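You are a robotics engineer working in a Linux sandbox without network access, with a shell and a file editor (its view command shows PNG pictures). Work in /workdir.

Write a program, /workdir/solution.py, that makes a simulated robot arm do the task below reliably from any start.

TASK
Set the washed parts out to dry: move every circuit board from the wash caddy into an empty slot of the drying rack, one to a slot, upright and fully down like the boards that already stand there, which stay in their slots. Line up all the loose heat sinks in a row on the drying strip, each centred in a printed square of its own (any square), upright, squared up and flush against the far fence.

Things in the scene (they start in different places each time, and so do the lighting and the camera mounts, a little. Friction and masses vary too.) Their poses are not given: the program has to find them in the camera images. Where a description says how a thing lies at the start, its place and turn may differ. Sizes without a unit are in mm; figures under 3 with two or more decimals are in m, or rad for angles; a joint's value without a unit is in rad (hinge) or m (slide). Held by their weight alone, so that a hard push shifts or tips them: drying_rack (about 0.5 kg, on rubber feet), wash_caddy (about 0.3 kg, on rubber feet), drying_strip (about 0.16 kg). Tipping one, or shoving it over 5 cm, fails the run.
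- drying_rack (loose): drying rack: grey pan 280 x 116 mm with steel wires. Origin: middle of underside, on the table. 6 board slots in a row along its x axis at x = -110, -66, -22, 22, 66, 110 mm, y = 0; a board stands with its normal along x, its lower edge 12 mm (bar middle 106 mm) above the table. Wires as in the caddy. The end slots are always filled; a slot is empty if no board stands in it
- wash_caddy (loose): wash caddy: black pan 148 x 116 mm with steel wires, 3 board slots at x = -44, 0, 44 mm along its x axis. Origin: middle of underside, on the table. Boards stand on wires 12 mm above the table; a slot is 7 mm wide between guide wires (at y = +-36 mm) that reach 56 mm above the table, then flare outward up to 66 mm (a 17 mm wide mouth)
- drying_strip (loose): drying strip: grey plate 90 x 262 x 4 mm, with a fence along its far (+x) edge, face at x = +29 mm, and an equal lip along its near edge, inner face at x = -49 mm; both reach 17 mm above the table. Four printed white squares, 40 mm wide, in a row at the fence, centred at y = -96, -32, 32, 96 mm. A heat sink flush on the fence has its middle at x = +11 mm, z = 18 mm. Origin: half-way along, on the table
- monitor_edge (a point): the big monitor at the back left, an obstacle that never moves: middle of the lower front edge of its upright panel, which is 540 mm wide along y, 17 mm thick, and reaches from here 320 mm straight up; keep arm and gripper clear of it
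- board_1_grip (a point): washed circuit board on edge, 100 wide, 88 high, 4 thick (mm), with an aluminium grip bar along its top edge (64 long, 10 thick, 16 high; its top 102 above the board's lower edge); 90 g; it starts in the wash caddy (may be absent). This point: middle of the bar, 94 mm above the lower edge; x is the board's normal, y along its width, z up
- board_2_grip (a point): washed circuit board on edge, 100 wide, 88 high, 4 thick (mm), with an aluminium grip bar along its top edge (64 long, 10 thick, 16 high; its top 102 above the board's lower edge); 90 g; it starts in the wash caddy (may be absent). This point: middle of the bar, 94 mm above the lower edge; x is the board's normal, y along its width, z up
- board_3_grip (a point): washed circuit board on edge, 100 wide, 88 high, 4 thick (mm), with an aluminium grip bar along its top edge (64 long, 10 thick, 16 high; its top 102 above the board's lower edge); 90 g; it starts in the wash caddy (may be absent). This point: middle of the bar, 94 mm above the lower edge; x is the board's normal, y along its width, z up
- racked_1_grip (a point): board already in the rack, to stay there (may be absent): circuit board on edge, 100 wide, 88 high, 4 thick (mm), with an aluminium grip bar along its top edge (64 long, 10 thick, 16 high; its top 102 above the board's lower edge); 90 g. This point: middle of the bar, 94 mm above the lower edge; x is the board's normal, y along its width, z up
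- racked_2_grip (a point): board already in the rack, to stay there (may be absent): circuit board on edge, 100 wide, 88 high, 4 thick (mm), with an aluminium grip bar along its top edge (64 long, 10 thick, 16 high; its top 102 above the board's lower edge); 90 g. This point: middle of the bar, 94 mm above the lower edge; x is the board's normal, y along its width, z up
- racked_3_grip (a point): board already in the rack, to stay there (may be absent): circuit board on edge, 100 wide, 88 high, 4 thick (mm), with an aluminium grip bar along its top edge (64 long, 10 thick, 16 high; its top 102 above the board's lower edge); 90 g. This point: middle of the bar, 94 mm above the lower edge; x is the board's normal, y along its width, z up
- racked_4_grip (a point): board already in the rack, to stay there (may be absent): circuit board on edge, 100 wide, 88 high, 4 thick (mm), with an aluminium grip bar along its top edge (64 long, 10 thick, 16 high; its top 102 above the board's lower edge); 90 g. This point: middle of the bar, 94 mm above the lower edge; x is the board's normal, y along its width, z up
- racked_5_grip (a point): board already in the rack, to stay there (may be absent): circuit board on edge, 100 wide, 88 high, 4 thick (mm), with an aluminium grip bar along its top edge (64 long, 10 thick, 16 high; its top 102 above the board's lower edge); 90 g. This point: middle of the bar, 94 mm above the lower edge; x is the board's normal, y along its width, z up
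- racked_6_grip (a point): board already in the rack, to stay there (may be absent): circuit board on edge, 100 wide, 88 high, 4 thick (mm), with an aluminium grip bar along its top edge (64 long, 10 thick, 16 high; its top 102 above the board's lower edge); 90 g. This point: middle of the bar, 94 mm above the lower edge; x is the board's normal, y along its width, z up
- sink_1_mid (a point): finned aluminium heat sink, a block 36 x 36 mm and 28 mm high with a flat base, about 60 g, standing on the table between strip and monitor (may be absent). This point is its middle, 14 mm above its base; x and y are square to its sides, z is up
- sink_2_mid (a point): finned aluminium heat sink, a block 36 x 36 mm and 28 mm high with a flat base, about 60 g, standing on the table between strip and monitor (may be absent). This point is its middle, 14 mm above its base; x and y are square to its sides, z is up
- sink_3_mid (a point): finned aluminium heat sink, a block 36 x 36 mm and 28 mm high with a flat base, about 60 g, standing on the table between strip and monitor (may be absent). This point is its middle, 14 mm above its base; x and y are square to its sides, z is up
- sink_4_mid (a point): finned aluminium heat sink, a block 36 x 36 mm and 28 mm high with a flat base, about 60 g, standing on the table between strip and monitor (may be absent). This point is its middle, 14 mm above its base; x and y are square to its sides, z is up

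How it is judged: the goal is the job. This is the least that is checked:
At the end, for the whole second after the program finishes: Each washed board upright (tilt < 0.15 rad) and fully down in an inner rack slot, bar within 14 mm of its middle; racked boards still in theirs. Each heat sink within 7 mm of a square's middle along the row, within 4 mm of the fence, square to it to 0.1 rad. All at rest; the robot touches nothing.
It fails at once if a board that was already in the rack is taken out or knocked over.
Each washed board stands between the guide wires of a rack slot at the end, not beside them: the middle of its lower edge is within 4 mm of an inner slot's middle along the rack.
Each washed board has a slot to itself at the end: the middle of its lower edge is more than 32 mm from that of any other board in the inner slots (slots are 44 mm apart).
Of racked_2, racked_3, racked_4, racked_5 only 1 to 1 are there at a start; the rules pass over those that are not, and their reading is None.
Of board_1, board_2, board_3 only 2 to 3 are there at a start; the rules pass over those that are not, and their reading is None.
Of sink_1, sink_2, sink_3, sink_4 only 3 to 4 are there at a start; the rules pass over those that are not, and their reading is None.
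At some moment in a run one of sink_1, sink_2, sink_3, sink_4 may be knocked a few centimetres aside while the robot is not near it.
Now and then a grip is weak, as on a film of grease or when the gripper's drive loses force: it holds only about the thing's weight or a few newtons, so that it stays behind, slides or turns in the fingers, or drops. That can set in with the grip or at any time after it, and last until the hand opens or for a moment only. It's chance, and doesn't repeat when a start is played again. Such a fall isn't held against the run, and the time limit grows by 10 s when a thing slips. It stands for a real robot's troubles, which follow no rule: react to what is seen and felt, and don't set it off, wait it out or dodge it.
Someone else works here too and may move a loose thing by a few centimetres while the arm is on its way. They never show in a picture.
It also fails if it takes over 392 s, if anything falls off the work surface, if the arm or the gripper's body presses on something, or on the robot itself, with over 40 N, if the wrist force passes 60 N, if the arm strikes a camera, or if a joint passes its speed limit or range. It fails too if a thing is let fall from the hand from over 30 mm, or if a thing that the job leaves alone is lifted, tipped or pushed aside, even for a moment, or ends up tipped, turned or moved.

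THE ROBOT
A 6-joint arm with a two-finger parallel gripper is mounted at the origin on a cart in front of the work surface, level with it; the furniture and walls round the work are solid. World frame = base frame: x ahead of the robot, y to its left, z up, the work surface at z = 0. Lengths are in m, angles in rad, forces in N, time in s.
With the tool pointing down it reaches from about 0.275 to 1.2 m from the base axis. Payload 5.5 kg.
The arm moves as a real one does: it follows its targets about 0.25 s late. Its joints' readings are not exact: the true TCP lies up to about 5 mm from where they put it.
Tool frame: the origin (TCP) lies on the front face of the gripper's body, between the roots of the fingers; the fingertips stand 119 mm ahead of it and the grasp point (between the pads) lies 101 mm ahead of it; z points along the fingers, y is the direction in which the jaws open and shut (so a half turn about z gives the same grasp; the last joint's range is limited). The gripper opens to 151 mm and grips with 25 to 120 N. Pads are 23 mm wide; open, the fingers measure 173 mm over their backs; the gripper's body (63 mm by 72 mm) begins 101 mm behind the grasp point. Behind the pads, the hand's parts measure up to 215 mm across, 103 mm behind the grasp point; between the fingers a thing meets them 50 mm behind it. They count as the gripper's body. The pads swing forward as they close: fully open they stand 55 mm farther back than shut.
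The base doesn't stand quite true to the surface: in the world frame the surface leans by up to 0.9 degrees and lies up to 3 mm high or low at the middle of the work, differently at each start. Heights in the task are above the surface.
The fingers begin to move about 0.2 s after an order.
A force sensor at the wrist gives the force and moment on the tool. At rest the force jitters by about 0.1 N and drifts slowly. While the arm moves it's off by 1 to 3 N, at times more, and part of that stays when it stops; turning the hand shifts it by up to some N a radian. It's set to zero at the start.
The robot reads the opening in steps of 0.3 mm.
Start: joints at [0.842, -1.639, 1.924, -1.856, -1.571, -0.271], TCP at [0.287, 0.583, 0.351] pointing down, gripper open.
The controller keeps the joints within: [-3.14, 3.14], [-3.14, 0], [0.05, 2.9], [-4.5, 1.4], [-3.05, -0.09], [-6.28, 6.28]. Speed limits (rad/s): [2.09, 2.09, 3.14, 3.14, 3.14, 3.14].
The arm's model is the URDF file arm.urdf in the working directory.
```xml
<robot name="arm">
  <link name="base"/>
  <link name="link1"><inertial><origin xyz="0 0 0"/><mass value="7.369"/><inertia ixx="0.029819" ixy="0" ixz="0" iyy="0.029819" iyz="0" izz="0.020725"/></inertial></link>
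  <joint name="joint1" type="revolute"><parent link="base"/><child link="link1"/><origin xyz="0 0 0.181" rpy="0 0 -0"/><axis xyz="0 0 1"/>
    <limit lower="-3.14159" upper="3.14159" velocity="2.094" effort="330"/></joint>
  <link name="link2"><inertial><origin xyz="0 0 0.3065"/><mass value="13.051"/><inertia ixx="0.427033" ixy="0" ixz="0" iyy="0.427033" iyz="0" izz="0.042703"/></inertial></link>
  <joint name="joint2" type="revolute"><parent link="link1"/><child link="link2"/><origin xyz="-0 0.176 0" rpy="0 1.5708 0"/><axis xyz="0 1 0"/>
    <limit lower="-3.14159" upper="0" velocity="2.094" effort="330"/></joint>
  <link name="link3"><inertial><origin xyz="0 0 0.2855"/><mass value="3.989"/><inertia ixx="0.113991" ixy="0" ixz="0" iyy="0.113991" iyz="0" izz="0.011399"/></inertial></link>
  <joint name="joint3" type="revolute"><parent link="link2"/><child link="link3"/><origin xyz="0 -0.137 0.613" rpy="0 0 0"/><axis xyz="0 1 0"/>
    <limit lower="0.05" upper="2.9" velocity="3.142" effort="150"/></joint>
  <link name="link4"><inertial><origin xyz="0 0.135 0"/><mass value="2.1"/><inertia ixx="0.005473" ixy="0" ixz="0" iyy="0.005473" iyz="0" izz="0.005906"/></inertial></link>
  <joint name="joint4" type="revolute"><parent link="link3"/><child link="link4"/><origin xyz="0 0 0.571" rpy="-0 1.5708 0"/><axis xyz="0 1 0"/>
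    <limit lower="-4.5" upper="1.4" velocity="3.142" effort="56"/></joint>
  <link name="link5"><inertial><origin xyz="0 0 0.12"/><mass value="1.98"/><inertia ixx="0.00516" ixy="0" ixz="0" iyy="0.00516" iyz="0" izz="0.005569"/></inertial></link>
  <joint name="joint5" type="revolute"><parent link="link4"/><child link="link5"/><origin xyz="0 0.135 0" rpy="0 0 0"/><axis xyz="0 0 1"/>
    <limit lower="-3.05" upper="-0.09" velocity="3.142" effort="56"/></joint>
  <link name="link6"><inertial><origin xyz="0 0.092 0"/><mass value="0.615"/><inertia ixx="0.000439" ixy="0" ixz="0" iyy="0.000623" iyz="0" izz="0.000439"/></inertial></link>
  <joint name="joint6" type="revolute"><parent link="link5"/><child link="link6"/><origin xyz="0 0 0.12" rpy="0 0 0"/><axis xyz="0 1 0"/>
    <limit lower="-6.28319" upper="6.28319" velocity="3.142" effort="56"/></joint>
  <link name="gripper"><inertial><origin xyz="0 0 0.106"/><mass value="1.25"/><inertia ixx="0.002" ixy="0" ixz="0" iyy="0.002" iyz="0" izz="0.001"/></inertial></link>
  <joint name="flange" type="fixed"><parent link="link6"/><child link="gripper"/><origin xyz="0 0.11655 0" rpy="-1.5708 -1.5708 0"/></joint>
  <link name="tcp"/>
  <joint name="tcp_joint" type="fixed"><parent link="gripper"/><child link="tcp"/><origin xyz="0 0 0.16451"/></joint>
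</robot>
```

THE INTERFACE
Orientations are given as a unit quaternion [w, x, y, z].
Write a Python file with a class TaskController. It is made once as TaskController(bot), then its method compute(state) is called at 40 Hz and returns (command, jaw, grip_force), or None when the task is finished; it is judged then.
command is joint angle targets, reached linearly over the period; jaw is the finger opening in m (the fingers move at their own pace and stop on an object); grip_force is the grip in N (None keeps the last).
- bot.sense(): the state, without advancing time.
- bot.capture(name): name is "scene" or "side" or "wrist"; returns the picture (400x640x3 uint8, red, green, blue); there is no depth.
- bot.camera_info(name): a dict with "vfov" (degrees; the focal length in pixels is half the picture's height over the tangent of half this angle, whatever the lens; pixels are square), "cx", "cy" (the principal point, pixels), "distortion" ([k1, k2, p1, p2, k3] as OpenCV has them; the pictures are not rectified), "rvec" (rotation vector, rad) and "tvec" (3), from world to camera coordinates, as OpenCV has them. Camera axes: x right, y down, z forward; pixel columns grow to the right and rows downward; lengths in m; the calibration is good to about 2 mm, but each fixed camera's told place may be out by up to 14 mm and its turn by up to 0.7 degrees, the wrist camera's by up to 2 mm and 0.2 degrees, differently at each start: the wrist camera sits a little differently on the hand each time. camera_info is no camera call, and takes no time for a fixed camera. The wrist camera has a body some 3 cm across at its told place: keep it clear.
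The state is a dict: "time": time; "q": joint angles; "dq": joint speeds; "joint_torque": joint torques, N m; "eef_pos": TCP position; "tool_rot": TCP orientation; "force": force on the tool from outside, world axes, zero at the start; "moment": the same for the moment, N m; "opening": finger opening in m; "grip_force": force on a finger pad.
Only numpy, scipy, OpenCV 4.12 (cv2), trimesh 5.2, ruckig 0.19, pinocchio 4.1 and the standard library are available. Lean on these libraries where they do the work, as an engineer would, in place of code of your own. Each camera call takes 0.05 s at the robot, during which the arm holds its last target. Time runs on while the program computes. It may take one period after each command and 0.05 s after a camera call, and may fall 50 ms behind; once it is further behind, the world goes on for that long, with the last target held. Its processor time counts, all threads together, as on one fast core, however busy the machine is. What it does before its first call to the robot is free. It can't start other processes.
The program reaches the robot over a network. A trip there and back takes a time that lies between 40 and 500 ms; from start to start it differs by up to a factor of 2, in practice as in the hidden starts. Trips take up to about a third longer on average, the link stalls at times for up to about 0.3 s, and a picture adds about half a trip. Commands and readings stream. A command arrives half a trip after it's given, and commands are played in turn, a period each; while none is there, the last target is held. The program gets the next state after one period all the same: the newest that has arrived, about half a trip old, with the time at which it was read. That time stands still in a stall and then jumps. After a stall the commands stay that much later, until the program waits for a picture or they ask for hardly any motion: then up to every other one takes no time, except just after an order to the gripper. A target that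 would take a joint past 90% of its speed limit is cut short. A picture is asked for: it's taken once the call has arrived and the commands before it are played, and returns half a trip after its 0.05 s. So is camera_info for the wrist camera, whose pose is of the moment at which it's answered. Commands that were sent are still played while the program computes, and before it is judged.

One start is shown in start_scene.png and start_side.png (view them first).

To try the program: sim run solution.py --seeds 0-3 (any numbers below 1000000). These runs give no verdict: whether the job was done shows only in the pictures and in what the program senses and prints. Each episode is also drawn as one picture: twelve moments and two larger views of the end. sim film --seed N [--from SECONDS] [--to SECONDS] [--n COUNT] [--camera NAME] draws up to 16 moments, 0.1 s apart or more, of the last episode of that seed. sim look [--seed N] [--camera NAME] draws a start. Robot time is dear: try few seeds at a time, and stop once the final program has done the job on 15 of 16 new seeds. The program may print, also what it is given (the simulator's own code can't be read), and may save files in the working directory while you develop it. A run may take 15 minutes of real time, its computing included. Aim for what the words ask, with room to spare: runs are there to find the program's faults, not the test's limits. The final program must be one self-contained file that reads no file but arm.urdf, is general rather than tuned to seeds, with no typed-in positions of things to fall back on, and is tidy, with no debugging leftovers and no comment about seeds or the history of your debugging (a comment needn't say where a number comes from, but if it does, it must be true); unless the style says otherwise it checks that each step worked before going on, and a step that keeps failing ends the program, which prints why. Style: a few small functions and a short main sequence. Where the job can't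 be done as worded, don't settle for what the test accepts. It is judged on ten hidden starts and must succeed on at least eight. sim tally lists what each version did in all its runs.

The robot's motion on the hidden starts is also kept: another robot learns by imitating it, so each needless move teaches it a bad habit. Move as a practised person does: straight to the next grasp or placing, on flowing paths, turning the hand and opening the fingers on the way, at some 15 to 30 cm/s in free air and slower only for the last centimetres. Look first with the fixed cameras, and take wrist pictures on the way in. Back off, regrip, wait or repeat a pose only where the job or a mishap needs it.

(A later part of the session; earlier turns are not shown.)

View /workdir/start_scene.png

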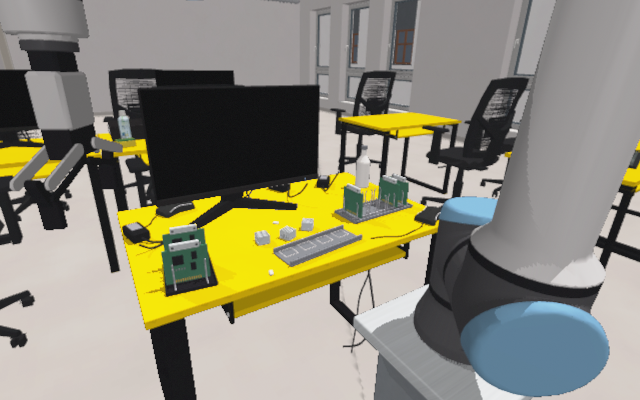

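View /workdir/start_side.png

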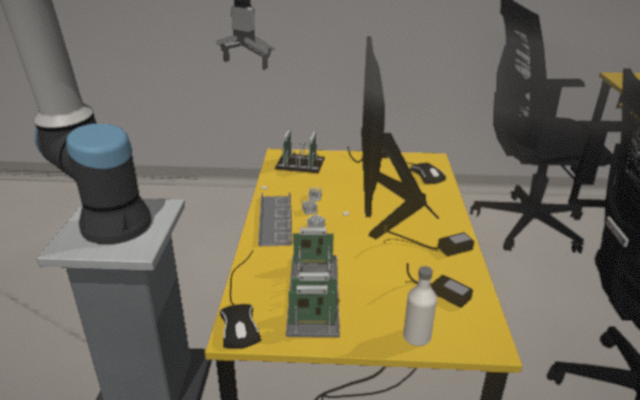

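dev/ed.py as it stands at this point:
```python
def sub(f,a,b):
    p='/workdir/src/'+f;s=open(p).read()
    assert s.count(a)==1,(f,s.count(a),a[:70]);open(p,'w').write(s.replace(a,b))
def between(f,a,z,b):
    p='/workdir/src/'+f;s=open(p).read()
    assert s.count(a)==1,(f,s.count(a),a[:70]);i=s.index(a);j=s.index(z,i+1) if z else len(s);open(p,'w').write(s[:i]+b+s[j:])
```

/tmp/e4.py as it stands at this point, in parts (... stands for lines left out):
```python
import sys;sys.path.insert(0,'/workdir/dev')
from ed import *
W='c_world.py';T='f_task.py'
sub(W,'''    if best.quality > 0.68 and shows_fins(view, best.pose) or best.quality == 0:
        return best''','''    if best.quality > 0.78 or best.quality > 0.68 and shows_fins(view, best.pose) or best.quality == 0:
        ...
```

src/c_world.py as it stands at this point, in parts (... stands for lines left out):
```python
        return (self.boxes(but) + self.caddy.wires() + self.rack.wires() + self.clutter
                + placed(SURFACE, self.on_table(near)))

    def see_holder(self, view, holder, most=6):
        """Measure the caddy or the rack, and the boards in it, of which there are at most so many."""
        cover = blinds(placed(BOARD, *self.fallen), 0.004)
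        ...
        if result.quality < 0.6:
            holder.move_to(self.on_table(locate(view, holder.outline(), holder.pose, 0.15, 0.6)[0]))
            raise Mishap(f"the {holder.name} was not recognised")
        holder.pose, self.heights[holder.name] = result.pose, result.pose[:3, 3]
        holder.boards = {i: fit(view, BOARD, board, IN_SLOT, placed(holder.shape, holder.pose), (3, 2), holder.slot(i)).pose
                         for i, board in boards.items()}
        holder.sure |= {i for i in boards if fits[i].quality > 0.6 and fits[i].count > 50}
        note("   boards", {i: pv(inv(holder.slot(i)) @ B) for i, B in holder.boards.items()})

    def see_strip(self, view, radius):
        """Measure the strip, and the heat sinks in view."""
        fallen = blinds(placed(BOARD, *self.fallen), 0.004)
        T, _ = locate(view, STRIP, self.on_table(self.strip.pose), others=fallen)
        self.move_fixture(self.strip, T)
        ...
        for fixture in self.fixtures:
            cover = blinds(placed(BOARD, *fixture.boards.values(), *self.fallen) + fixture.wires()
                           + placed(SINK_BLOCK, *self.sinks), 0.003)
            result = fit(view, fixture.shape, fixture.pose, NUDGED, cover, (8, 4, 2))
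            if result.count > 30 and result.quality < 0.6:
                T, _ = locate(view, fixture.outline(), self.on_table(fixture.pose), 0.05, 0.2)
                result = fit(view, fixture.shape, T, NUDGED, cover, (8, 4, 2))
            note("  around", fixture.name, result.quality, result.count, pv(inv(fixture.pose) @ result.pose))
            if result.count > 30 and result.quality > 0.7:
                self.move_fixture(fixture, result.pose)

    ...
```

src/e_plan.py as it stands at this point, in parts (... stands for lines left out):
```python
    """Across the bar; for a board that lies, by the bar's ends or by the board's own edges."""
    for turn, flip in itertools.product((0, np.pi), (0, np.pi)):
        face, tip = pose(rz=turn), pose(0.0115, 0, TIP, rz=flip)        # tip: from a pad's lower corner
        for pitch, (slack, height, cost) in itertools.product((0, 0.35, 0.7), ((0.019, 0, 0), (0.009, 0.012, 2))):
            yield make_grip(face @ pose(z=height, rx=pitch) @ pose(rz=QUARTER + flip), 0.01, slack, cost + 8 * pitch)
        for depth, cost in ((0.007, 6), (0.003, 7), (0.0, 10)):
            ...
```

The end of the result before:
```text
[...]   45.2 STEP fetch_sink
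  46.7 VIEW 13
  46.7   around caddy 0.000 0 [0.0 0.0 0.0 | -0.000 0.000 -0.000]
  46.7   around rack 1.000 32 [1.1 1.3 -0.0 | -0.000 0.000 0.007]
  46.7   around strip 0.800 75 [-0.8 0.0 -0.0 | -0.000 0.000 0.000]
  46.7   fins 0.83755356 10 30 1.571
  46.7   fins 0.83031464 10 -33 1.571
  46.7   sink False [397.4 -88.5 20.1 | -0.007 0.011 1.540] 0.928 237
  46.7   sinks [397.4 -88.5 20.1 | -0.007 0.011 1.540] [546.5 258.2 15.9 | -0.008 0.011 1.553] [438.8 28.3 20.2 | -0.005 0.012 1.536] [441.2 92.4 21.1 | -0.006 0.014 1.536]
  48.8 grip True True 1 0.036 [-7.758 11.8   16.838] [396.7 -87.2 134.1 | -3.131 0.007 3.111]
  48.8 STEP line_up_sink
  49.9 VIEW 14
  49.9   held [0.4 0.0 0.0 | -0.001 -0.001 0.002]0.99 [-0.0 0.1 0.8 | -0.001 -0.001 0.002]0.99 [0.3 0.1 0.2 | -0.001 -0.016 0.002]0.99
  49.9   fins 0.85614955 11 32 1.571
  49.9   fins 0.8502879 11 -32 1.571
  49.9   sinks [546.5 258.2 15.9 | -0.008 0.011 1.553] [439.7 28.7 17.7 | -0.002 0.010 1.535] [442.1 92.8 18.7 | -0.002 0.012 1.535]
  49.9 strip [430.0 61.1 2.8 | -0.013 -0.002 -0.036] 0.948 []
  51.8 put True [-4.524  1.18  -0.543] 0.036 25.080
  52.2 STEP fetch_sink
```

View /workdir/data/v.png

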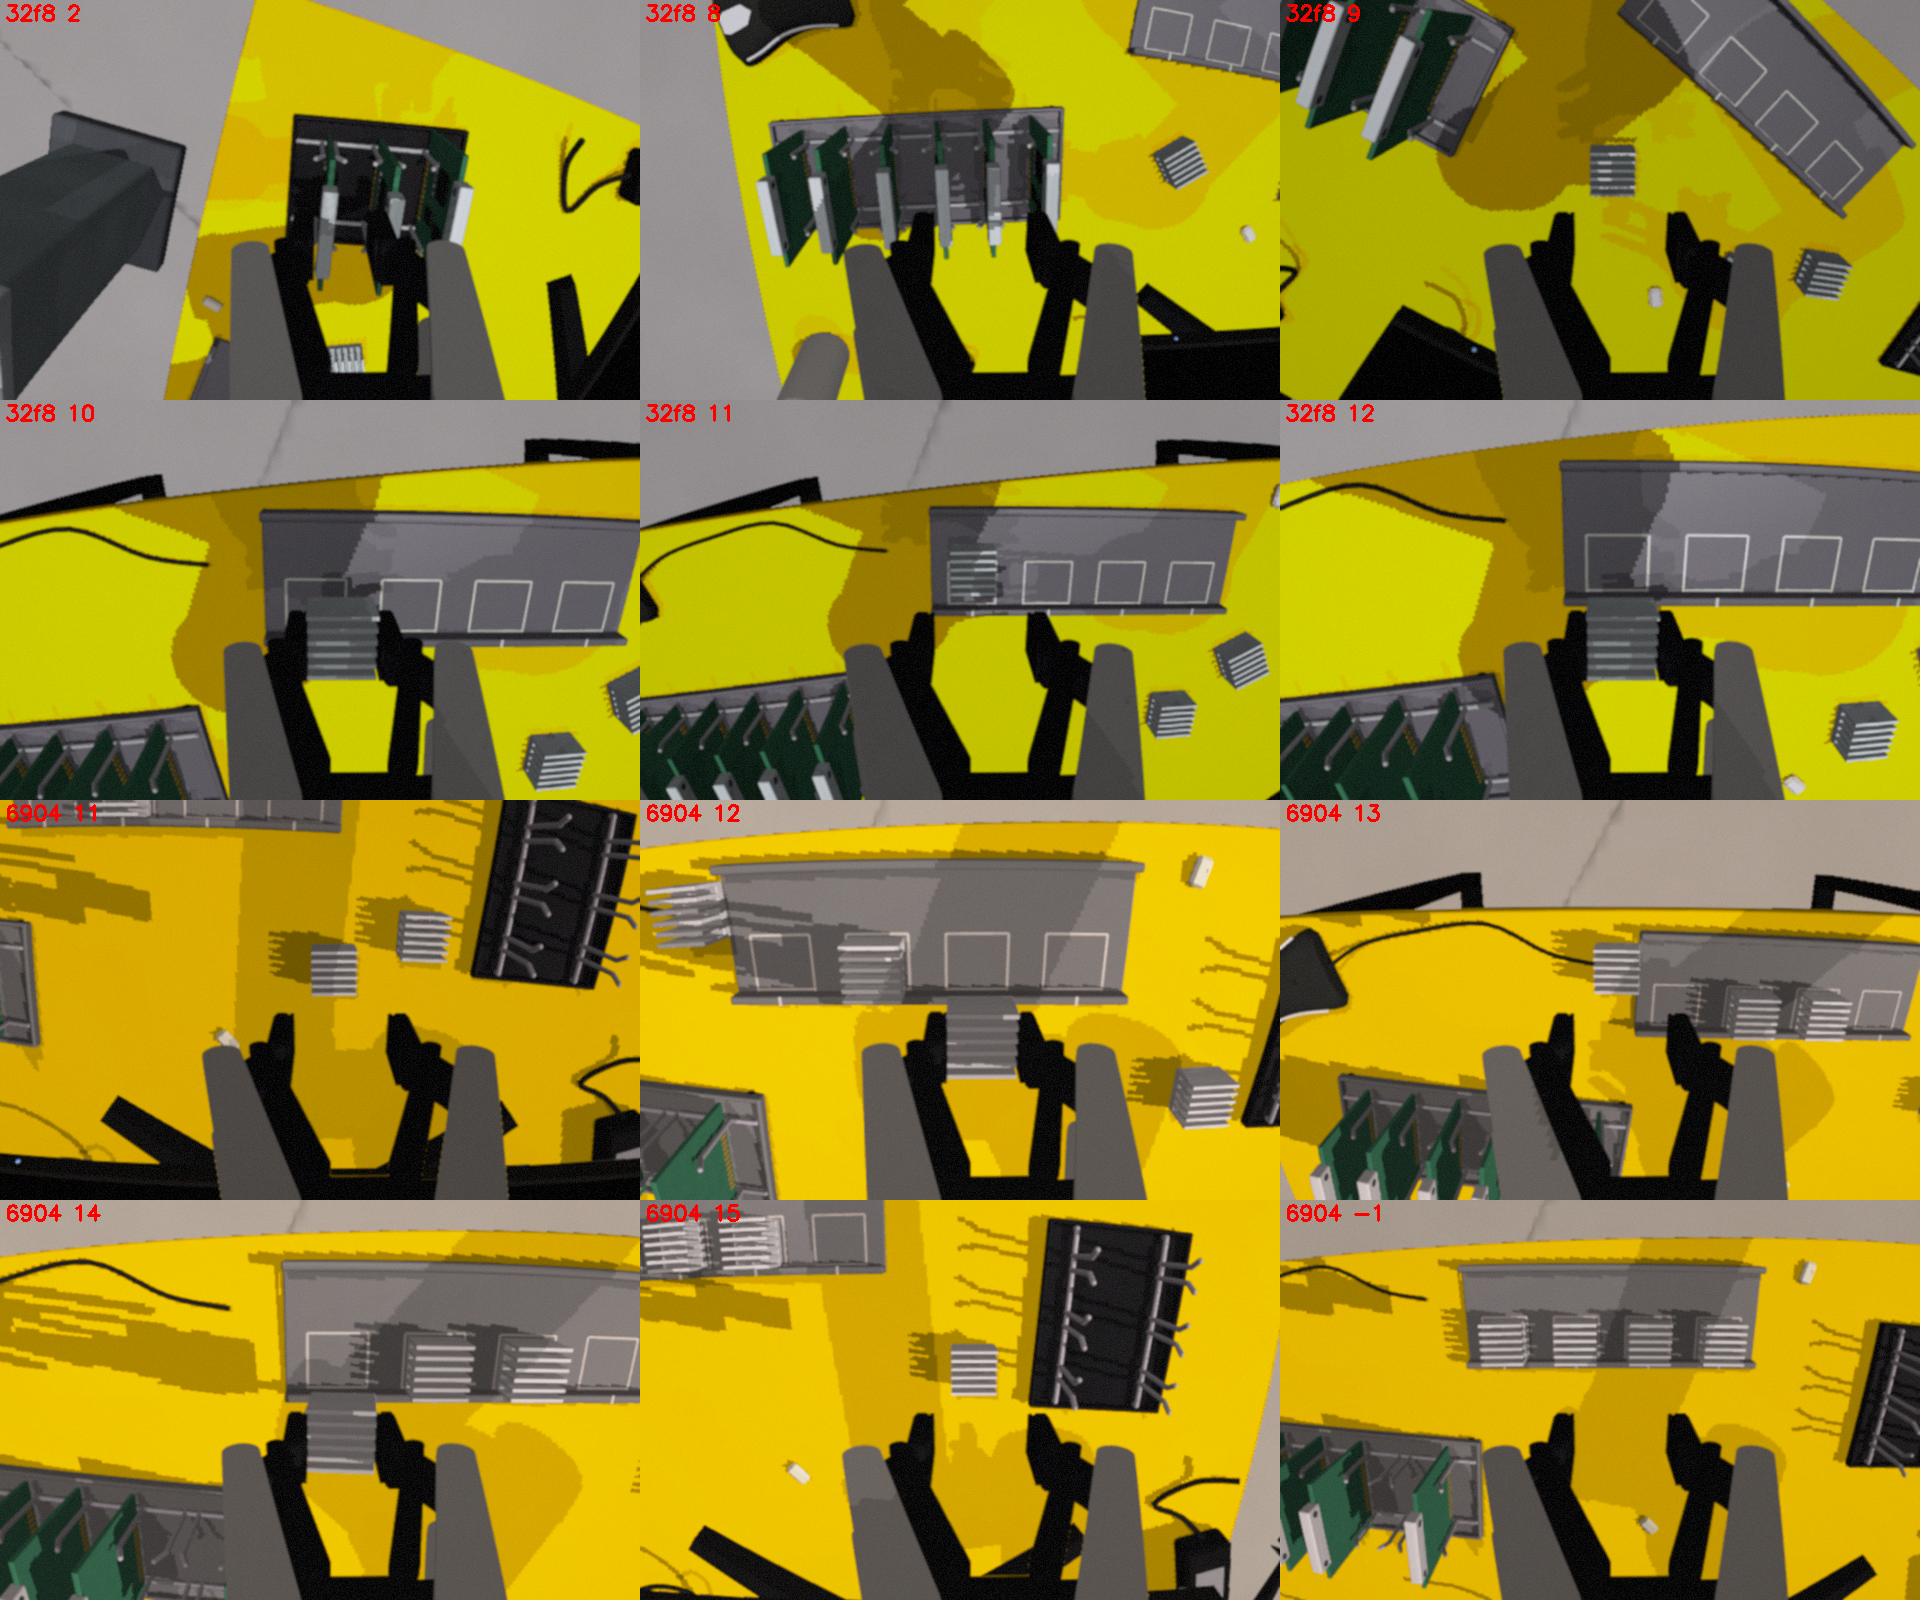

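```bash
cd /workdir; cat > /tmp/e13.py <<'E'
import sys;sys.path.insert(0,'/workdir/dev')
from ed import *
W='c_world.py';P='e_plan.py';T='f_task.py';G='a_geom.py'
sub(W,'''        holder.pose, self.heights[holder.name] = result.pose, result.pose[:3, 3]
''','''        if holder.name not in self.heights:
            self.pass_on_error(result.pose[:2, 3] - holder.pose[:2, 3])
        holder.pose, self.heights[holder.name] = result.pose, result.pose[:3, 3]
''')
sub(W,'''    def see_holder(''','''    def pass_on_error(self, error):
        """The scene camera misplaces everything much alike: shift the rough places by the mean error so far."""
        shift = pose(*error / (len(self.heights) + 1))
        self.sinks = [shift @ T for T in self.sinks]
        for fixture in self.fixtures:
            if fixture.name not in self.heights:
                fixture.move_to(shift @ fixture.pose)

    def see_holder(''')
between(W,'            result = fit(view, fixture.shape, fixture.pose, NUDGED','            note("  around"','''            shape = STRIP + PRINT if fixture is self.strip else fixture.shape
            result = fit(view, shape, fixture.pose, NUDGED, cover, (8, 4, 2))
            if result.count > 30 and result.quality < 0.7:
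                T, _ = locate(view, shape + fixture.outline()[len(fixture.shape):], fixture.pose, 0.05, 0.2)
                result = max(result, fit(view, shape, T, LEVEL, cover, (12, 8, 4, 2)), key=support)
''')
sub(W,"if result.count > 30 and result.quality > 0.7:","if result.count > 30 and result.quality > 0.65:")
sub(W,'''        """Measure the strip, and the heat sinks in view."""
        fallen = blinds''','''        """Measure the strip, and the heat sinks in view."""
        self.clutter, fallen = [], blinds''')
sub(P,"((0.019, 0, 0), (0.009, 0.012, 2))","((0.019, 0.002, 0), (0.009, 0.012, 4))")
E
python /tmp/e13.py; cat src/c_world.py src/e_plan.py src/f_task.py | grep -v '^ *note('
```

```text


# ---------------------------------------------------------------- finding things

# How far fit() may move a thing along and about its own x, y and z.
ON_TABLE = (0.03, 0.03, 0.003, 0.005, 0.005, 0.2)
NUDGED = (0.003, 0.003, 0.0003, 0.001, 0.001, 0.02)
IN_SLOT = (0.003, 0.01, 0.0005, 0.005, 0.04, 0.03)
STANDING = (0.01, 0.01, 0.001, 0.005, 0.005, 0.2)
LEVEL = (0.01, 0.01, 0.0001, 0.0005, 0.0005, 0.2)
ANYHOW = (0.008, 0.008, 0.008, 0.2, 0.2, 0.2)

# The ways in which a fallen thing lies on a level surface, its own top towards +y where it can be.
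SINK_RESTS = [pose(z=0.014), pose(z=0.018, rx=-QUARTER), pose(z=0.018, rx=-QUARTER) @ pose(rz=QUARTER),
              pose(z=0.014, rx=np.pi)]
BOARD_FLAT = pose(0, 0.045, 0.0053, rx=0.035 - QUARTER) @ pose(rz=-QUARTER)


def table_mask(view):
    """The pixels within the outline of the yellow surface within the arm's reach."""
    pixels = pixels_of(view.kind[..., YELLOW] > 0.7, 2)
    pixels = pixels[np.linalg.norm(view.back_project(pixels, 0.0), axis=1) < 1.1]
    out = np.zeros(view.rgb.shape[:2], np.uint8)
    if len(pixels) > 2:
        cv2.fillConvexPoly(out, cv2.convexHull(pixels.astype(np.int32)), 1)
    return out > 0


def green_patches(view, known=()):
    """Middle pixels of the patches of circuit board outside the known boxes, largest first."""
    green = (cv2.blur(view.kind[..., GREEN], (3, 3)) > 0.4) & ~view.mask(known)
    green = cv2.morphologyEx(green.astype(np.uint8), cv2.MORPH_OPEN, np.ones((4, 4)))
    _, _, stats, middles = cv2.connectedComponentsWithStats(green)
    places = view.back_project(middles[1:], 0.05)
    area = stats[1:, cv2.CC_STAT_AREA] * (np.linalg.norm(places - view.eye, axis=1) / view.focal) ** 2
    order = [i for i in np.argsort(-area) if area[i] > 1.5e-4 and np.linalg.norm(places[i]) < 1.1]
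    return middles[1:][order]


def find_monitor(views):
    """The panel's place: the one that is dark inside and light just outside in all the views."""
    def outline(out):
        return np.vstack([grid([0], (-0.27 - out, 0.27 + out), (0.03, 0.1, 0.2, 0.29)),
                          grid([0], (-0.24, -0.16, 0.16, 0.24), (-out, 0.32 + out))])

    def best(places, blur):
        score = 0
        for view in views:
            dark = cv2.GaussianBlur((view.rgb.max(2) < 75).astype(np.float32), (0, 0), blur)
            inside, outside = (sample(dark, view.project(places[:, None] + points)).mean(1)
                               for points in (outline(-0.015), outline(0.015) - (0.015, 0, 0)))
            score = score + 2 * inside - outside
        return places[score.argmax()]

    rough = best(grid(np.arange(0.3, 1.2, 0.025), steps(0.6, 0.04), np.arange(0, 0.2, 0.03)), 4)
    return pose(*best(rough + grid(*[steps(0.04, 0.005)] * 3), 1.5))


def fit_in_slot(view, slot, pan):
    """A board in a slot; it may lean a little, and stand off centre along the slot."""
    guesses = [slot @ pose(z=-0.094) @ pose(ry=lean) @ pose(0, y, 0.094)
               for lean in steps(0.05, 0.05) for y in steps(0.008, 0.008)]
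    rough, _ = search(view, BOARD, guesses, 0, 0.003, pan)
    return fit(view, BOARD, rough, IN_SLOT, pan, (6, 3, 2), slot)


def slot_is_green(view, slot):
    """Whether a board's top edge shows beside its bar; None if that part is out of sight."""
    points = apply(slot, grid(steps(0.007, 0.001), (-0.044, -0.04, 0.04, 0.044), [-0.006]))
    seen = view.shows(points).reshape(-1, 4).all(0)
    green = sample(view.kind[..., GREEN], view.project(points).reshape(-1, 4, 2)).max(0)
    return bool(green[seen].mean() > 0.6) if seen.any() else None


def find_fins(view, strip):
    """Poses on the strip's plate under the striped tops of upright heat sinks."""
    xs, ys = np.arange(-75, 51), np.arange(-155, 156)
    pixels = view.project(apply(strip, grid(xs, ys, [32]) * MM)).reshape(len(xs), len(ys), 2)
    light = sample(view.kind[..., LIGHT], pixels)
    usable = (view.kind[..., YELLOW] < 0.5) & ~view.mask(view.hand + blinds(placed(PRINT, strip), 0.001))
    ripple = np.clip((light - cv2.GaussianBlur(light, (0, 0), 2)) / 0.25, -1, 1) * sample(usable, pixels)
    u, v = grid(steps(25, 1), steps(25, 1)).T
    angles, scores = np.arange(30) * np.pi / 30, []
    for angle in angles:
        along, across = u * np.cos(angle) + v * np.sin(angle), v * np.cos(angle) - u * np.sin(angle)
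        stripes = -np.cos(2 * np.pi * across / 6.64) * (np.abs(along) < 18) * (np.abs(across) < 19.9)
        stripes = (stripes / np.abs(stripes).sum()).reshape(51, 51).astype(np.float32)
        scores.append(cv2.matchTemplate(ripple, stripes, cv2.TM_CCORR))
    scores, found = np.array(scores), []
    while scores.max() > 0.38 and len(found) < 5:
        k, i, j = np.unravel_index(scores.argmax(), scores.shape)
        found.append(strip @ pose(xs[i + 25] * MM, ys[j + 25] * MM, 0.004, rz=angles[k]))
        scores[:, max(i - 32, 0):i + 33, max(j - 32, 0):j + 33] = 0
    return found


def shows_fins(view, sink):
    """Whether nearly every fin's top is lighter than the gaps beside it."""
    points = apply(sink, grid(steps(0.015, 0.0015), steps(0.0166, 0.00332), [0.014]))
    light = sample(view.kind[..., LIGHT], view.project(points).reshape(-1, 11, 2))
    rises = np.median(np.hstack([light[:, :-1:2] - light[:, 1::2], light[:, 2::2] - light[:, 1::2]]), 0)
    return np.sort(rises)[1] > 0.22


def fit_resting_sink(view, floor, rest, others):
    """Fits of a heat sink that lies in one way near the pose `floor`, for each way its fins may run."""
    ways = 2 if abs(rest[2, 2]) > 0.5 else 4
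    rough, _ = search(view, SINK_BLOCK, turns(floor @ rest, 0.4 * ways, 0.2), 0.009, 0.003, others)
    level = fit(view, placed(SINK_BLOCK, rest), rough @ inv(rest), STANDING, others, (5, 3)).pose
    fits = [fit(view, placed(SINK, rest), level @ pose(rz=angle), STANDING, others, (3, 2, 2))
            for angle in (0, QUARTER * ways / 2)]
    return [result._replace(pose=result.pose @ rest) for result in fits]


def fit_sink(view, floor, others, finned, possible):
    """A heat sink near the pose `floor` on a level surface: upright if that fits, else tilted or fallen over."""
    if finned:      # the stripes may have been matched one fin out, and say little about the fins' ends
        guesses = [floor @ pose(x, y, 0.014) for x in steps(0.004, 0.004) for y in steps(0.00664, 0.00664)]
        best = max((fit(view, SINK, search(view, SINK, guesses[i::3], 0, 0.001, others)[0], LEVEL, others, (3, 2))
                    for i in range(3)), key=lambda result: result.quality * possible(result.pose))
    else:
        best = max(fit_resting_sink(view, floor, SINK_RESTS[0], others), key=support)
    if not possible(best.pose):
        best = best._replace(quality=0.0)
    if best.quality > 0.78 or best.quality > 0.68 and shows_fins(view, best.pose):
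        return best
    fits = [] if finned else [f for rest in SINK_RESTS[1:] for f in fit_resting_sink(view, floor, rest, others)]
    for tilt, angle in itertools.product(0.3 * np.vstack([np.eye(2), -np.eye(2)]), (0, QUARTER)[:2 - finned]):
        guess = raised(best.pose, 0.006) @ pose(0, 0, 0, *tilt) @ pose(rz=angle)
        fits.append(fit(view, SINK, search(view, SINK, [guess], 0.009, 0.003, others)[0], ANYHOW, others))
    other = max((f for f in fits if f.pose[2, 2] < 0.99 and possible(f.pose)), key=support, default=best)
    return other if other.quality > max(0.7, best.quality + 0.18) else best


def fit_fallen_board(view, pixel, table, others):
    """A board that lies or leans with its green patch near a pixel; `table` sets a pose on the table."""
    fits, free = [], np.multiply(ANYHOW, 2)
    for lean in (0.0, 0.3, 0.65, 1.0, 1.3, QUARTER, 1.85):
        height = 0.008 + 0.05 * abs(np.cos(lean))
        middle = table(pose(*view.back_project(pixel[None], height)[0]))
        rest = pose(z=height, rx=-lean) @ pose(z=0.05, rz=-QUARTER)
        rough, _ = search(view, BOARD, [middle @ pose(rz=angle) @ rest for angle in steps(np.pi, 0.2)], 0.04, 0.008, others)
        fits.append(fit(view, BOARD, rough, free, others, (12, 8, 6, 4, 3, 2, 2)))
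    middle = max(fits, key=support).pose @ pose(z=-0.045)
    fits += [fit(view, BOARD, middle @ pose(0, 0, 0, 0, *tilt) @ pose(z=0.045), free, others, (8, 6, 4, 3, 2, 2))
             for tilt in grid(*[steps(0.3, 0.3)] * 2)]
    best = max(fits, key=support)
    top = best.pose[:3, 2]
    level = table(pose(*apply(best.pose, (0, 0, -0.045)), rz=np.arctan2(-top[0], top[1])))
    flat = fit(view, placed(BOARD, BOARD_FLAT), level, STANDING, others, (8, 5, 3, 2, 2))
    return flat._replace(pose=flat.pose @ BOARD_FLAT) if flat.quality > best.quality - 0.04 else best


def fit_held(view, shape, hand, others, play):
    """How a held shape (drawn in the grasp frame `hand`) has shifted, and how much lower still it may hang."""
    edges = visible_edges(view, placed(shape, hand), others, 2.0)
    edges = Edges(*(a[::max(1, len(edges.points) // 150)] for a in edges))
    slips = grid(steps(0.012, 0.002), np.arange(-0.004, 0.027, 0.002), steps(0.6, 0.04))
    x, y, z = apply(inv(hand), edges.points).T
    cos, sin = np.cos(slips[:, 2:]), np.sin(slips[:, 2:])
    points = np.stack([cos * x + sin * z + slips[:, :1], y + 0 * cos, cos * z - sin * x + slips[:, 1:2]], -1)
    score = np.average(edge_scores(view, edges, apply(hand, points), 2), 1, 0.1 + np.abs(edges.normals[:, 1]))
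    firm = fit(view, shape, hand, (0.001, 0.002, 0.0001, play, play, play), others, (6, 4, 3, 2)).pose
    side = hand @ pose(y=offset(hand, firm)[1])
    slid = fit(view, shape, side @ pose(z=2.3 * offset(hand, firm)[0]), (0.00005, 0.001, 0.01, 0.002, 0.002, 0.002),
               others, (3, 2)).pose
    loose = max((fit(view, shape, side @ pose(dx, 0, dz, ry=angle), (0.004, 0.001, 0.004, 0.002, 0.08, 0.002),
                     others, (5, 3, 2)).pose for dx, dz, angle in slips[np.argsort(-score)[:30:10]]),
                key=lambda T: agreement(view, placed(shape, T), others))
    match = [agreement(view, placed(shape, T), others) for T in (firm, slid, loose)]
    if match[2] > max(match[:2]) + 0.18:
        return inv(hand) @ loose, 0.004
    drop = offset(hand, slid)[2]        # sliding down looks much like a shift towards the camera, and is likelier
    return (inv(hand) @ slid, 0.003) if drop > 0.003 else (inv(hand) @ firm, max(drop, 0))


def agreement(view, boxes, others):
    """The share of matching edges, counting most those that a slip between the pads would move."""
    edges = visible_edges(view, boxes, others, 1.5)
    if len(edges.points) < 12:
        return 0.0
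    distance, strength = match_edges(view, edges, 3)
    return np.average(np.sqrt(strength) * (np.abs(distance) < 2), weights=0.03 + edges.normals[:, 1] ** 2)


# ---------------------------------------------------------------- what stands where

class Fixture:
    """The caddy, the rack or the strip, with the boards in its slots (slot number -> pose)."""

    def __init__(self, name, shape, slots=(), filled=()):
        self.name, self.shape, self.slots, self.pose = name, shape, slots, np.eye(4)
        self.boards = {i: slots[i] for i in filled}
        self.sure = set()       # the slots in which a board has been seen clearly

    def slot(self, i):
        return self.pose @ self.slots[i]

    def nearest(self, T):
        return min(range(len(self.slots)), key=lambda i: apart(self.slot(i), T))

    def move_to(self, T):
        self.boards = {i: T @ inv(self.pose) @ board for i, board in self.boards.items()}
        self.pose = T

    def boxes(self, but=None):
        return placed(self.shape, self.pose) + placed(BOARD, *(T for T in self.boards.values() if T is not but))

    def outline(self):
        return placed(self.boxes(), inv(self.pose))

    def locate(self, view, guess, turn=0.3, others=()):
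        """A rough pose near a guess, and its score; the boards also match when the pose is one slot out."""
        T, _ = locate(view, self.outline(), guess, 0.07, turn, others)
        return max((locate(view, self.outline(), T @ pose(x), 0.014, 0.1, others) for x in steps(0.044, 0.044)),
                   key=lambda found: found[1])

    def wires(self):
        return placed(WIRES, *map(self.slot, range(len(self.slots))))


class World:
    """Everything that has been seen, kept up to date from each new picture."""

    def __init__(self, scene, side):
        self.caddy = Fixture("caddy", CADDY, CADDY_SLOTS, (0, 1, 2))
        self.rack = Fixture("rack", RACK, RACK_SLOTS, (0, 5))
        self.strip = Fixture("strip", STRIP)
        self.fixtures = self.caddy, self.rack, self.strip
        self.heights, self.fallen, self.sinks, self.clutter = {}, [], [], []
        self.find_fixtures(scene)
        self.monitor = find_monitor([scene, side])
        for place in self.sink_places(scene):
            T, score = search(scene, SINK_BLOCK, turns(raised(place, 0.014), 0.6, 0.3), 0.009, 0.003)
            if score > 0.38 and self.strip.pose[0, 3] < T[0, 3] < self.monitor[0, 3]:
                self.sinks.append(T)
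        self.sink_count = int(np.clip(len(self.sinks), 3, 4))
        self.board_count, self.rack.sure = None, {0, 5}
        self.taken_from, self.lost_at, self.checked = None, self.caddy.pose, set()

    def find_fixtures(self, scene):
        """Caddy and rack are the two groups of green; the strip lies between them."""
        places = scene.back_project(green_patches(scene), 0.05)
        if len(places) < 2:
            raise Failure("the caddy and the rack are not both in the scene picture")
        left = places[:, 1] > (places[:, 1].min() + places[:, 1].max()) / 2
        groups = [pose(*places[part].mean(0)[:2]) for part in (left, ~left)]
        caddy, rack = ([holder.locate(scene, T, QUARTER) for T in groups]
                       for holder in (self.caddy, self.rack))
        pair = max((caddy[0], rack[1]), (caddy[1], rack[0]), key=lambda p: p[0][1] + p[1][1])
        self.caddy.move_to(pair[0][0])
        self.rack.move_to(pair[1][0])
        middle = (self.caddy.pose[:3, 3] + self.rack.pose[:3, 3]) / 2
        self.strip.move_to(locate(scene, STRIP, pose(*middle), 0.2, 0.5)[0])
        inner = max(range(1, 5), key=lambda i: search(scene, BOARD, [self.rack.slot(i)], 0.006, 0.003,
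                                                      self.rack.boxes())[1])
        self.rack.boards[inner] = self.rack.slot(inner)

    def on_table(self, T):
        """T set level on the table, a plane through the heights measured so far."""
        x, y = T[:2, 3]
        rows = [((1, p[0] - x, p[1] - y), p[2], 0.001) for p in self.heights.values()]
        rows += [((1, 0, 0), 0, 0.008), ((0, 1, 0), 0, 0.007), ((0, 0, 1), 0, 0.007)]
        A, b, sigma = (np.array(column) for column in zip(*rows))
        z, slope_x, slope_y = np.linalg.lstsq(A / sigma[:, None], b / sigma, rcond=None)[0]
        return pose(x, y, z, slope_y, -slope_x) @ pose(rz=heading(T))

    def on_strip(self, T):
        x, y, _ = apply(inv(self.strip.pose), T[:3, 3])
< truncated lines 270-599 >
...*stops, goal)]
    raise Mishap("the hand has no clear way to its goal")


def overhead(world, place, height, turn=np.pi):
    """A tool pose for a picture, with the fingertips at a height above the table and clear of the monitor."""
    x, y, z = world.on_table(place)[:3, 3]
    return tool_at((min(x, world.monitor[0, 3] - 0.075), y, z + height + TIP, 0, 0, turn))


# ---------------------------------------------------------------- steps

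LOOK_HEIGHT = 0.135     # fingertips above the table for a picture of things that lie on it
MAX_MISHAPS, MAX_STEPS = 10, 50


def mind_load(arm, world):
    if arm.dropped():
        world.lose(arm.kind is SINKS, arm.forward(arm.state["q"]) @ GRASP)
        arm.grip, arm.load, arm.way_out = None, [], [(raised(arm.tool, 0.02), BRISK)]
        raise Mishap(f"a {arm.kind.name} slipped out of the fingers")


def look_at(arm, world, goal, opening=None):
    """Go to a tool pose in one flowing move, minding the load, and take a picture."""
    yield from arm.move(route(arm, world, goal), arm.dropped, opening)
    mind_load(arm, world)
    view = yield from arm.look()
    mind_load(arm, world)
    return view


def pick(arm, world, kind, thing, grip):
    """Come down on a thing, close the fingers, and check that they hold it."""
    tool, arm.jaw = thing @ grip.tool, grip.opening
    yield from arm.hold(1.0, lambda: arm.state["opening"] > grip.width - 0.045)
    legs = route(arm, world, raised(tool, 0.045)) + [(raised(tool, 0.012), BRISK), (tool, SLOW)]
    arrived = yield from arm.move(legs, arm.upset())
    holding = arrived and (yield from arm.close(grip.width, grip.force))
    arm.way_out = [(raised(arm.tool, 0.045), BRISK)]
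    if not holding:
        yield from arm.open(grip.opening)
        raise Mishap(f"the fingers did not get a firm hold of a {kind.name}")
    hold = inv(arm.tool) @ thing
    hold = pose(*hold[:3, 3]) @ pose(rz=round_off(hold)) @ pose(*-hold[:3, 3]) @ hold
    arm.kind, arm.grip, arm.load = kind, grip._replace(tool=inv(hold)), placed(kind.block, hold)
    arm.way_out.append((raised(tool, kind.lift), FAST))
    world.take(thing)


def round_off(hold):
    """The turn about the tool's axis by which closing pads square up a thing."""
    normal = hold[:3, np.abs(hold[1, :3]).argmax()]
    return np.arctan(normal[0] / normal[1])


def see_load(arm, view, others):
    """Where the load really is in the tool frame, and how far above its seat to let it go."""
    expected, usual = inv(GRASP) @ inv(arm.grip.tool), arm.grip.cost < 3
    shift, doubt = fit_held(view, placed(arm.kind.shape, expected), arm.tool @ GRASP, others,
                            0.002 if usual else 0.02)
    hold = GRASP @ shift @ expected
    arm.load = placed(arm.kind.block, hold)
    view.hand += blinds(placed(arm.load, arm.tool), 0.002)
    if arm.kind is BOARDS and usual:    # the pads centre a board, so the rest is the camera's error
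        arm.mount = pose(y=-0.7 * shift[1, 3]) @ arm.mount
    return hold, doubt + (0.0015 if usual else 0.004)


def put_down(arm, world, legs):
    """Follow the last legs of a placing, stopping at a touch or a slip; let go and prepare the way out."""
    arrived = yield from arm.move(legs, arm.upset())
    yield from probe(arm)
    mind_load(arm, world)
    if not arrived and arm.state["eef_pos"][2] - legs[-1][0][2, 3] > 0.02:
        arm.way_out = [(raised(arm.tool, 0.05), BRISK)]
        raise Mishap(f"a {arm.kind.name} slipped or met something on its way down")
    yield from arm.open(arm.grip.opening)
    arm.way_out = [(raised(arm.tool, 0.04), BRISK)]


def set_aside(arm, world, goal):
    """Put the load down on the table."""
    kind, grip = arm.kind, arm.grip
    _, tool = best_twin(world, kind, grip, goal, world.obstacles(goal))
    yield from put_down(arm, world, route(arm, world, raised(tool, 0.045))
                        + [(raised(tool, 0.015), BRISK), (raised(tool, 0.006), SLOW)])
    (world.sinks if kind is SINKS else world.fallen).append(tool @ inv(grip.tool))


def free_slot(world):
    """The empty slot farthest from the caddy."""
    rack = world.rack
    empty = [rack.slot(i) for i in range(1, 5) if i not in rack.boards]
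    if not empty:
        raise Failure("no slot of the rack is empty")
    return max(empty, key=lambda T: apart(T, world.caddy.pose))


def fetch_board(arm, world):
    """Take a board out of the caddy, the middle one first."""
    caddy = world.caddy
    slot = caddy.slot(min(caddy.boards, key=lambda i: (i != 1, apart(caddy.slot(i), arm.tool))))
    tool = min((slot @ twin @ BOARDS.grips[0].tool for twin in BOARDS.twins), key=lambda T: hand_state(T)[5])
    view = yield from look_at(arm, world, raised(tool, 0.065), BOARDS.grips[0].opening)
    world.see_holder(view, caddy)
    if world.board_count is None:
        world.board_count = len(world.rack.boards) + 2
    world.board_count = max(world.board_count, world.board_count - world.boards_missing())
    if not caddy.boards:
        return
    i = min(caddy.boards, key=lambda i: apart(caddy.slot(i), arm.tool))
    if i not in caddy.sure or apart(caddy.slot(i), arm.tool) > 0.06:
        if apart(caddy.slot(i), arm.tool) < 0.015:
            del caddy.boards[i]
        raise Mishap("a board in the caddy was not seen clearly")
    x, y, _, _, _, turn = offset(caddy.slot(i), caddy.boards[i])
    board = caddy.slot(i) @ pose(np.clip(x / 2, -0.0015, 0.0015), y, 0, rz=np.clip(turn / 2, -0.015, 0.015))
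    caddy.boards[i] = board
    grip = choose_grip(world, BOARDS, board, board, free_slot(world), hand_state(arm.tool)[5])
    if not grip:
        raise Mishap("the hand has no room to take a board to the rack")
    yield from pick(arm, world, BOARDS, board, grip)


def rack_board(arm, world):
    """Stand the held board in an empty slot."""
    rack, slot, known = world.rack, free_slot(world), len(world.rack.boards)
    world.checked.discard("rack")
    _, tool = best_twin(world, BOARDS, arm.grip, slot, world.obstacles(slot))
    upright = tool[2, 2] < -0.98
    view = yield from look_at(arm, world, raised(tool, BOARDS.lift) if upright else overhead(world, slot, 0.22))
    hold, clearance = see_load(arm, view, rack.boxes())
    world.see_holder(view, rack, known)
    if len(rack.boards) < 3:                # then one of them is behind the held board
        hidden = rack.nearest(arm.tool @ pose(y=0.008))
        rack.boards[hidden] = rack.slot(hidden)
    slot = free_slot(world)
    cost, tool = best_twin(world, BOARDS, arm.grip, slot, world.obstacles(slot), hold)
    if cost == np.inf:
        raise Mishap("the hand has no room to stand the board in the rack")
    legs = [(raised(tool, 0.114), BRISK)] if upright else route(arm, world, raised(tool, BOARDS.lift))
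    tool = raised(tool, clearance)
    yield from put_down(arm, world, legs + [(raised(tool, 0.065), BRISK), (raised(tool, 0.012), GENTLE), (tool, SLOW)])
    rack.boards[rack.nearest(slot)] = world.lost_at = slot


def check_rack(arm, world):
    """On leaving the rack for the heat sinks, see that every board stands in its slot."""
    place = pose(*0.85 * world.rack.pose[:3, 3] + 0.15 * world.strip.pose[:3, 3])
    view = yield from look_at(arm, world, overhead(world, place, 0.2), SINKS.grips[0].opening)
    world.see_holder(view, world.rack)
    world.see_surroundings(view)
    world.see_sinks(view, 0.2)
    world.checked.add("rack")


def hunt_board(arm, world):
    """Look for a lost board: where it slipped, then all along its way."""
    for place in (world.lost_at, world.strip.pose @ pose(0.08), world.caddy.pose, world.rack.pose):
        view = yield from look_at(arm, world, overhead(world, pose(0.02) @ place, 0.24))
        world.see_surroundings(view)
        for holder in (world.caddy, world.rack):
            if view.contains(view.project(corners(placed(holder.shape, holder.pose)))).all():
                world.see_holder(view, holder)
        world.see_fallen(view)
        if world.boards_missing() <= 0:
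            return
    world.checked.add("lost board")
    raise Mishap("a lost board was not found")


def fetch_fallen_board(arm, world):
    """Take up a fallen board; if it cannot go straight to the rack, lay it down the right way first."""
    middle = world.fallen[0] @ pose(z=-0.045)
    view = yield from look_at(arm, world, overhead(world, pose(0.02) @ middle, 0.19), 0.076)
    world.see_surroundings(view)
    world.see_fallen(view)
    if not world.fallen:
        raise Mishap("the fallen board is not where it was")
    world.see_sinks(view, 0.1)
    world.see_clutter(view)
    board = world.fallen[0]
    grip, rest = choose_grip(world, BOARDS, board, board, free_slot(world)), None
    if not grip:
        grip, rest = choose_rest(world, BOARDS, board, free_slot(world), view)
    if not grip:
        world.checked.add("fallen")
        raise Mishap("the fingers have no room round the fallen board")
    yield from pick(arm, world, BOARDS, board, grip)
    if rest is not None:
        yield from set_aside(arm, world, rest)


def free_square(world, sink=None):
    """The first square of the row that has room for a heat sink, or None."""
    others = placed(SINK_BLOCK, *(T for T in world.sinks if T is not sink)) + placed(BOARD, *world.fallen)
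    squares = [world.strip.pose @ T for T in SQUARES]
    room = [box(HIDDEN, (-22, 18), (-40, 40), (-14, 14))]
    return next((T for T in squares if not others or gap(placed(room, T), others) > 0), None)


def choose_sink(world, sinks, hand):
    """The next of these heat sinks that can go straight to a square, and the grip for it."""
    for sink in sorted(sinks, key=lambda T: (not world.on_strip(T), T[1, 3])):
        square = free_square(world, sink)
        grip = square is not None and choose_grip(world, SINKS, sink, sink, square, hand_state(hand)[5])
        if grip:
            return sink, grip
    return None, None


def fetch_sink(arm, world):
    """Take up a heat sink that is out of line; if it has fallen over, stand it up first."""
    loose = [T for T in world.sinks if not world.lined_up(T)]
    sink, grip = choose_sink(world, loose, arm.tool)
    sink, turn = (sink, hand_state(sink @ grip.tool)[5]) if grip else (loose[0], np.pi)
    view = yield from look_at(arm, world, overhead(world, sink, LOOK_HEIGHT, turn), SINKS.grips[0].opening)
    world.see_surroundings(view)
    seen = [T for T in world.see_sinks(view, 0.08) if apart(T, arm.tool) < 0.07]
    near = [T for T in seen if not world.lined_up(T)]
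    if not seen:
        raise Mishap("a heat sink is not where it was")
    if not near:
        return
    world.see_clutter(view)
    near.sort(key=lambda T: apart(T, arm.tool))
    (sink, grip), rest = choose_sink(world, near[:1], arm.tool), None
    if not grip:
        sink, square = near[0], free_square(world, near[0])
        if square is not None or world.on_strip(sink):
            grip, rest = choose_rest(world, SINKS, sink, square, view)
    if not grip:
        world.sinks.sort(key=lambda T: T is sink)
        raise Mishap("there is no room to take a heat sink to a square")
    yield from pick(arm, world, SINKS, sink, grip)
    if rest is not None:
        yield from set_aside(arm, world, rest)


def line_up_sink(arm, world):
    """Set the held heat sink down in a free square, against the fence."""
    square = free_square(world)
    if square is not None:
        _, tool = best_twin(world, SINKS, arm.grip, square, world.obstacles(square))
        view = yield from look_at(arm, world, square @ pose(0.022, 0, 0.05) @ inv(square) @ tool)
        hold, up = see_load(arm, view, world.strip.boxes())
        world.see_strip(view, 0)
        square = free_square(world)
    if square is None:
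        yield from set_aside(arm, world, world.taken_from)
        return
    cost, tool = best_twin(world, SINKS, arm.grip, square, world.obstacles(square), hold)
    if cost == np.inf:      # it has turned too far in the fingers: let it settle short of the fence
        tool = pose(*(square @ pose(-0.018))[:3, 3] - (arm.tool @ hold)[:3, 3]) @ arm.tool
        tool = raised(tool, square[2, 3] - 0.014 - lowest(placed(arm.load + fingers(0.036), tool)))
    legs = [(square @ pose(x, 0, z) @ inv(square) @ tool, speed) for x, z, speed in
            ((-0.007, 0.04, BRISK), (-0.007, up + 0.012, BRISK), (-0.004, up + 0.001, SLOW), (0, up, SLOW / 2))]
    yield from put_down(arm, world, legs)
    world.sinks.append(tool @ hold if cost < np.inf else square @ pose(-0.018))


def check_strip(arm, world):
    """Rise above the strip and see that the row is complete; if not, look over the table."""
    strip = world.strip
    view = yield from look_at(arm, world, overhead(world, strip.pose @ pose(0.025), 0.17, np.pi + heading(strip.pose)))
    world.see_strip(view, np.inf)
    for place in (0.0, 0.17, -0.17):
        if len(world.sinks) < world.sink_count:
            world.see_sinks((yield from look_at(arm, world, overhead(world, strip.pose @ pose(0.15, place), 0.2))), 0)
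    world.checked.add("strip")


def next_step(arm, world):
    """What to do next, given what is known; None when the job is done."""
    loose = any(not world.lined_up(T) for T in world.sinks)
    if arm.grip:
        return rack_board if arm.kind is BOARDS else line_up_sink
    if world.boards_missing() > 0 and "lost board" not in world.checked:
        return hunt_board
    if world.fallen and not (loose and "fallen" in world.checked):
        return fetch_fallen_board
    if world.caddy.boards:
        return fetch_board
    if "rack" not in world.checked:
        return check_rack
    if loose:
        return fetch_sink
    return None if "strip" in world.checked else check_strip


def job(arm):
    world, mishaps = World(arm.look_from("scene"), arm.look_from("side")), 0
    for count in itertools.count():
        step = next_step(arm, world)
        if step is None:
            break
        if count == MAX_STEPS:
            raise Failure(f"the work makes no headway; the next step would be {step.__name__}")
        try:
            yield from step(arm, world)
        except Mishap as mishap:
            mishaps += 1
            print(f"{arm.state['time']:.1f} s: {mishap}")
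            if mishaps > MAX_MISHAPS:
                raise Failure(f"too many mishaps, the last being that {mishap}")
    if world.boards_missing() > 0 or len(world.sinks) < world.sink_count:
        raise Failure("a board or a heat sink has gone missing; all the others are in place")
    print(f"Done: {len(world.rack.boards)} boards in the rack, {len(world.sinks)} heat sinks in line.")


class TaskController:
    def __init__(self, bot):
        self.arm = Arm(bot)
        self.steps = job(self.arm)

    def compute(self, state):
        self.arm.state = state
        try:
            next(self.steps)
        except StopIteration:
            return None
        except Failure as reason:
            print("Stopped:", reason)
            return None
        return self.arm.command, self.arm.jaw, self.arm.force
```

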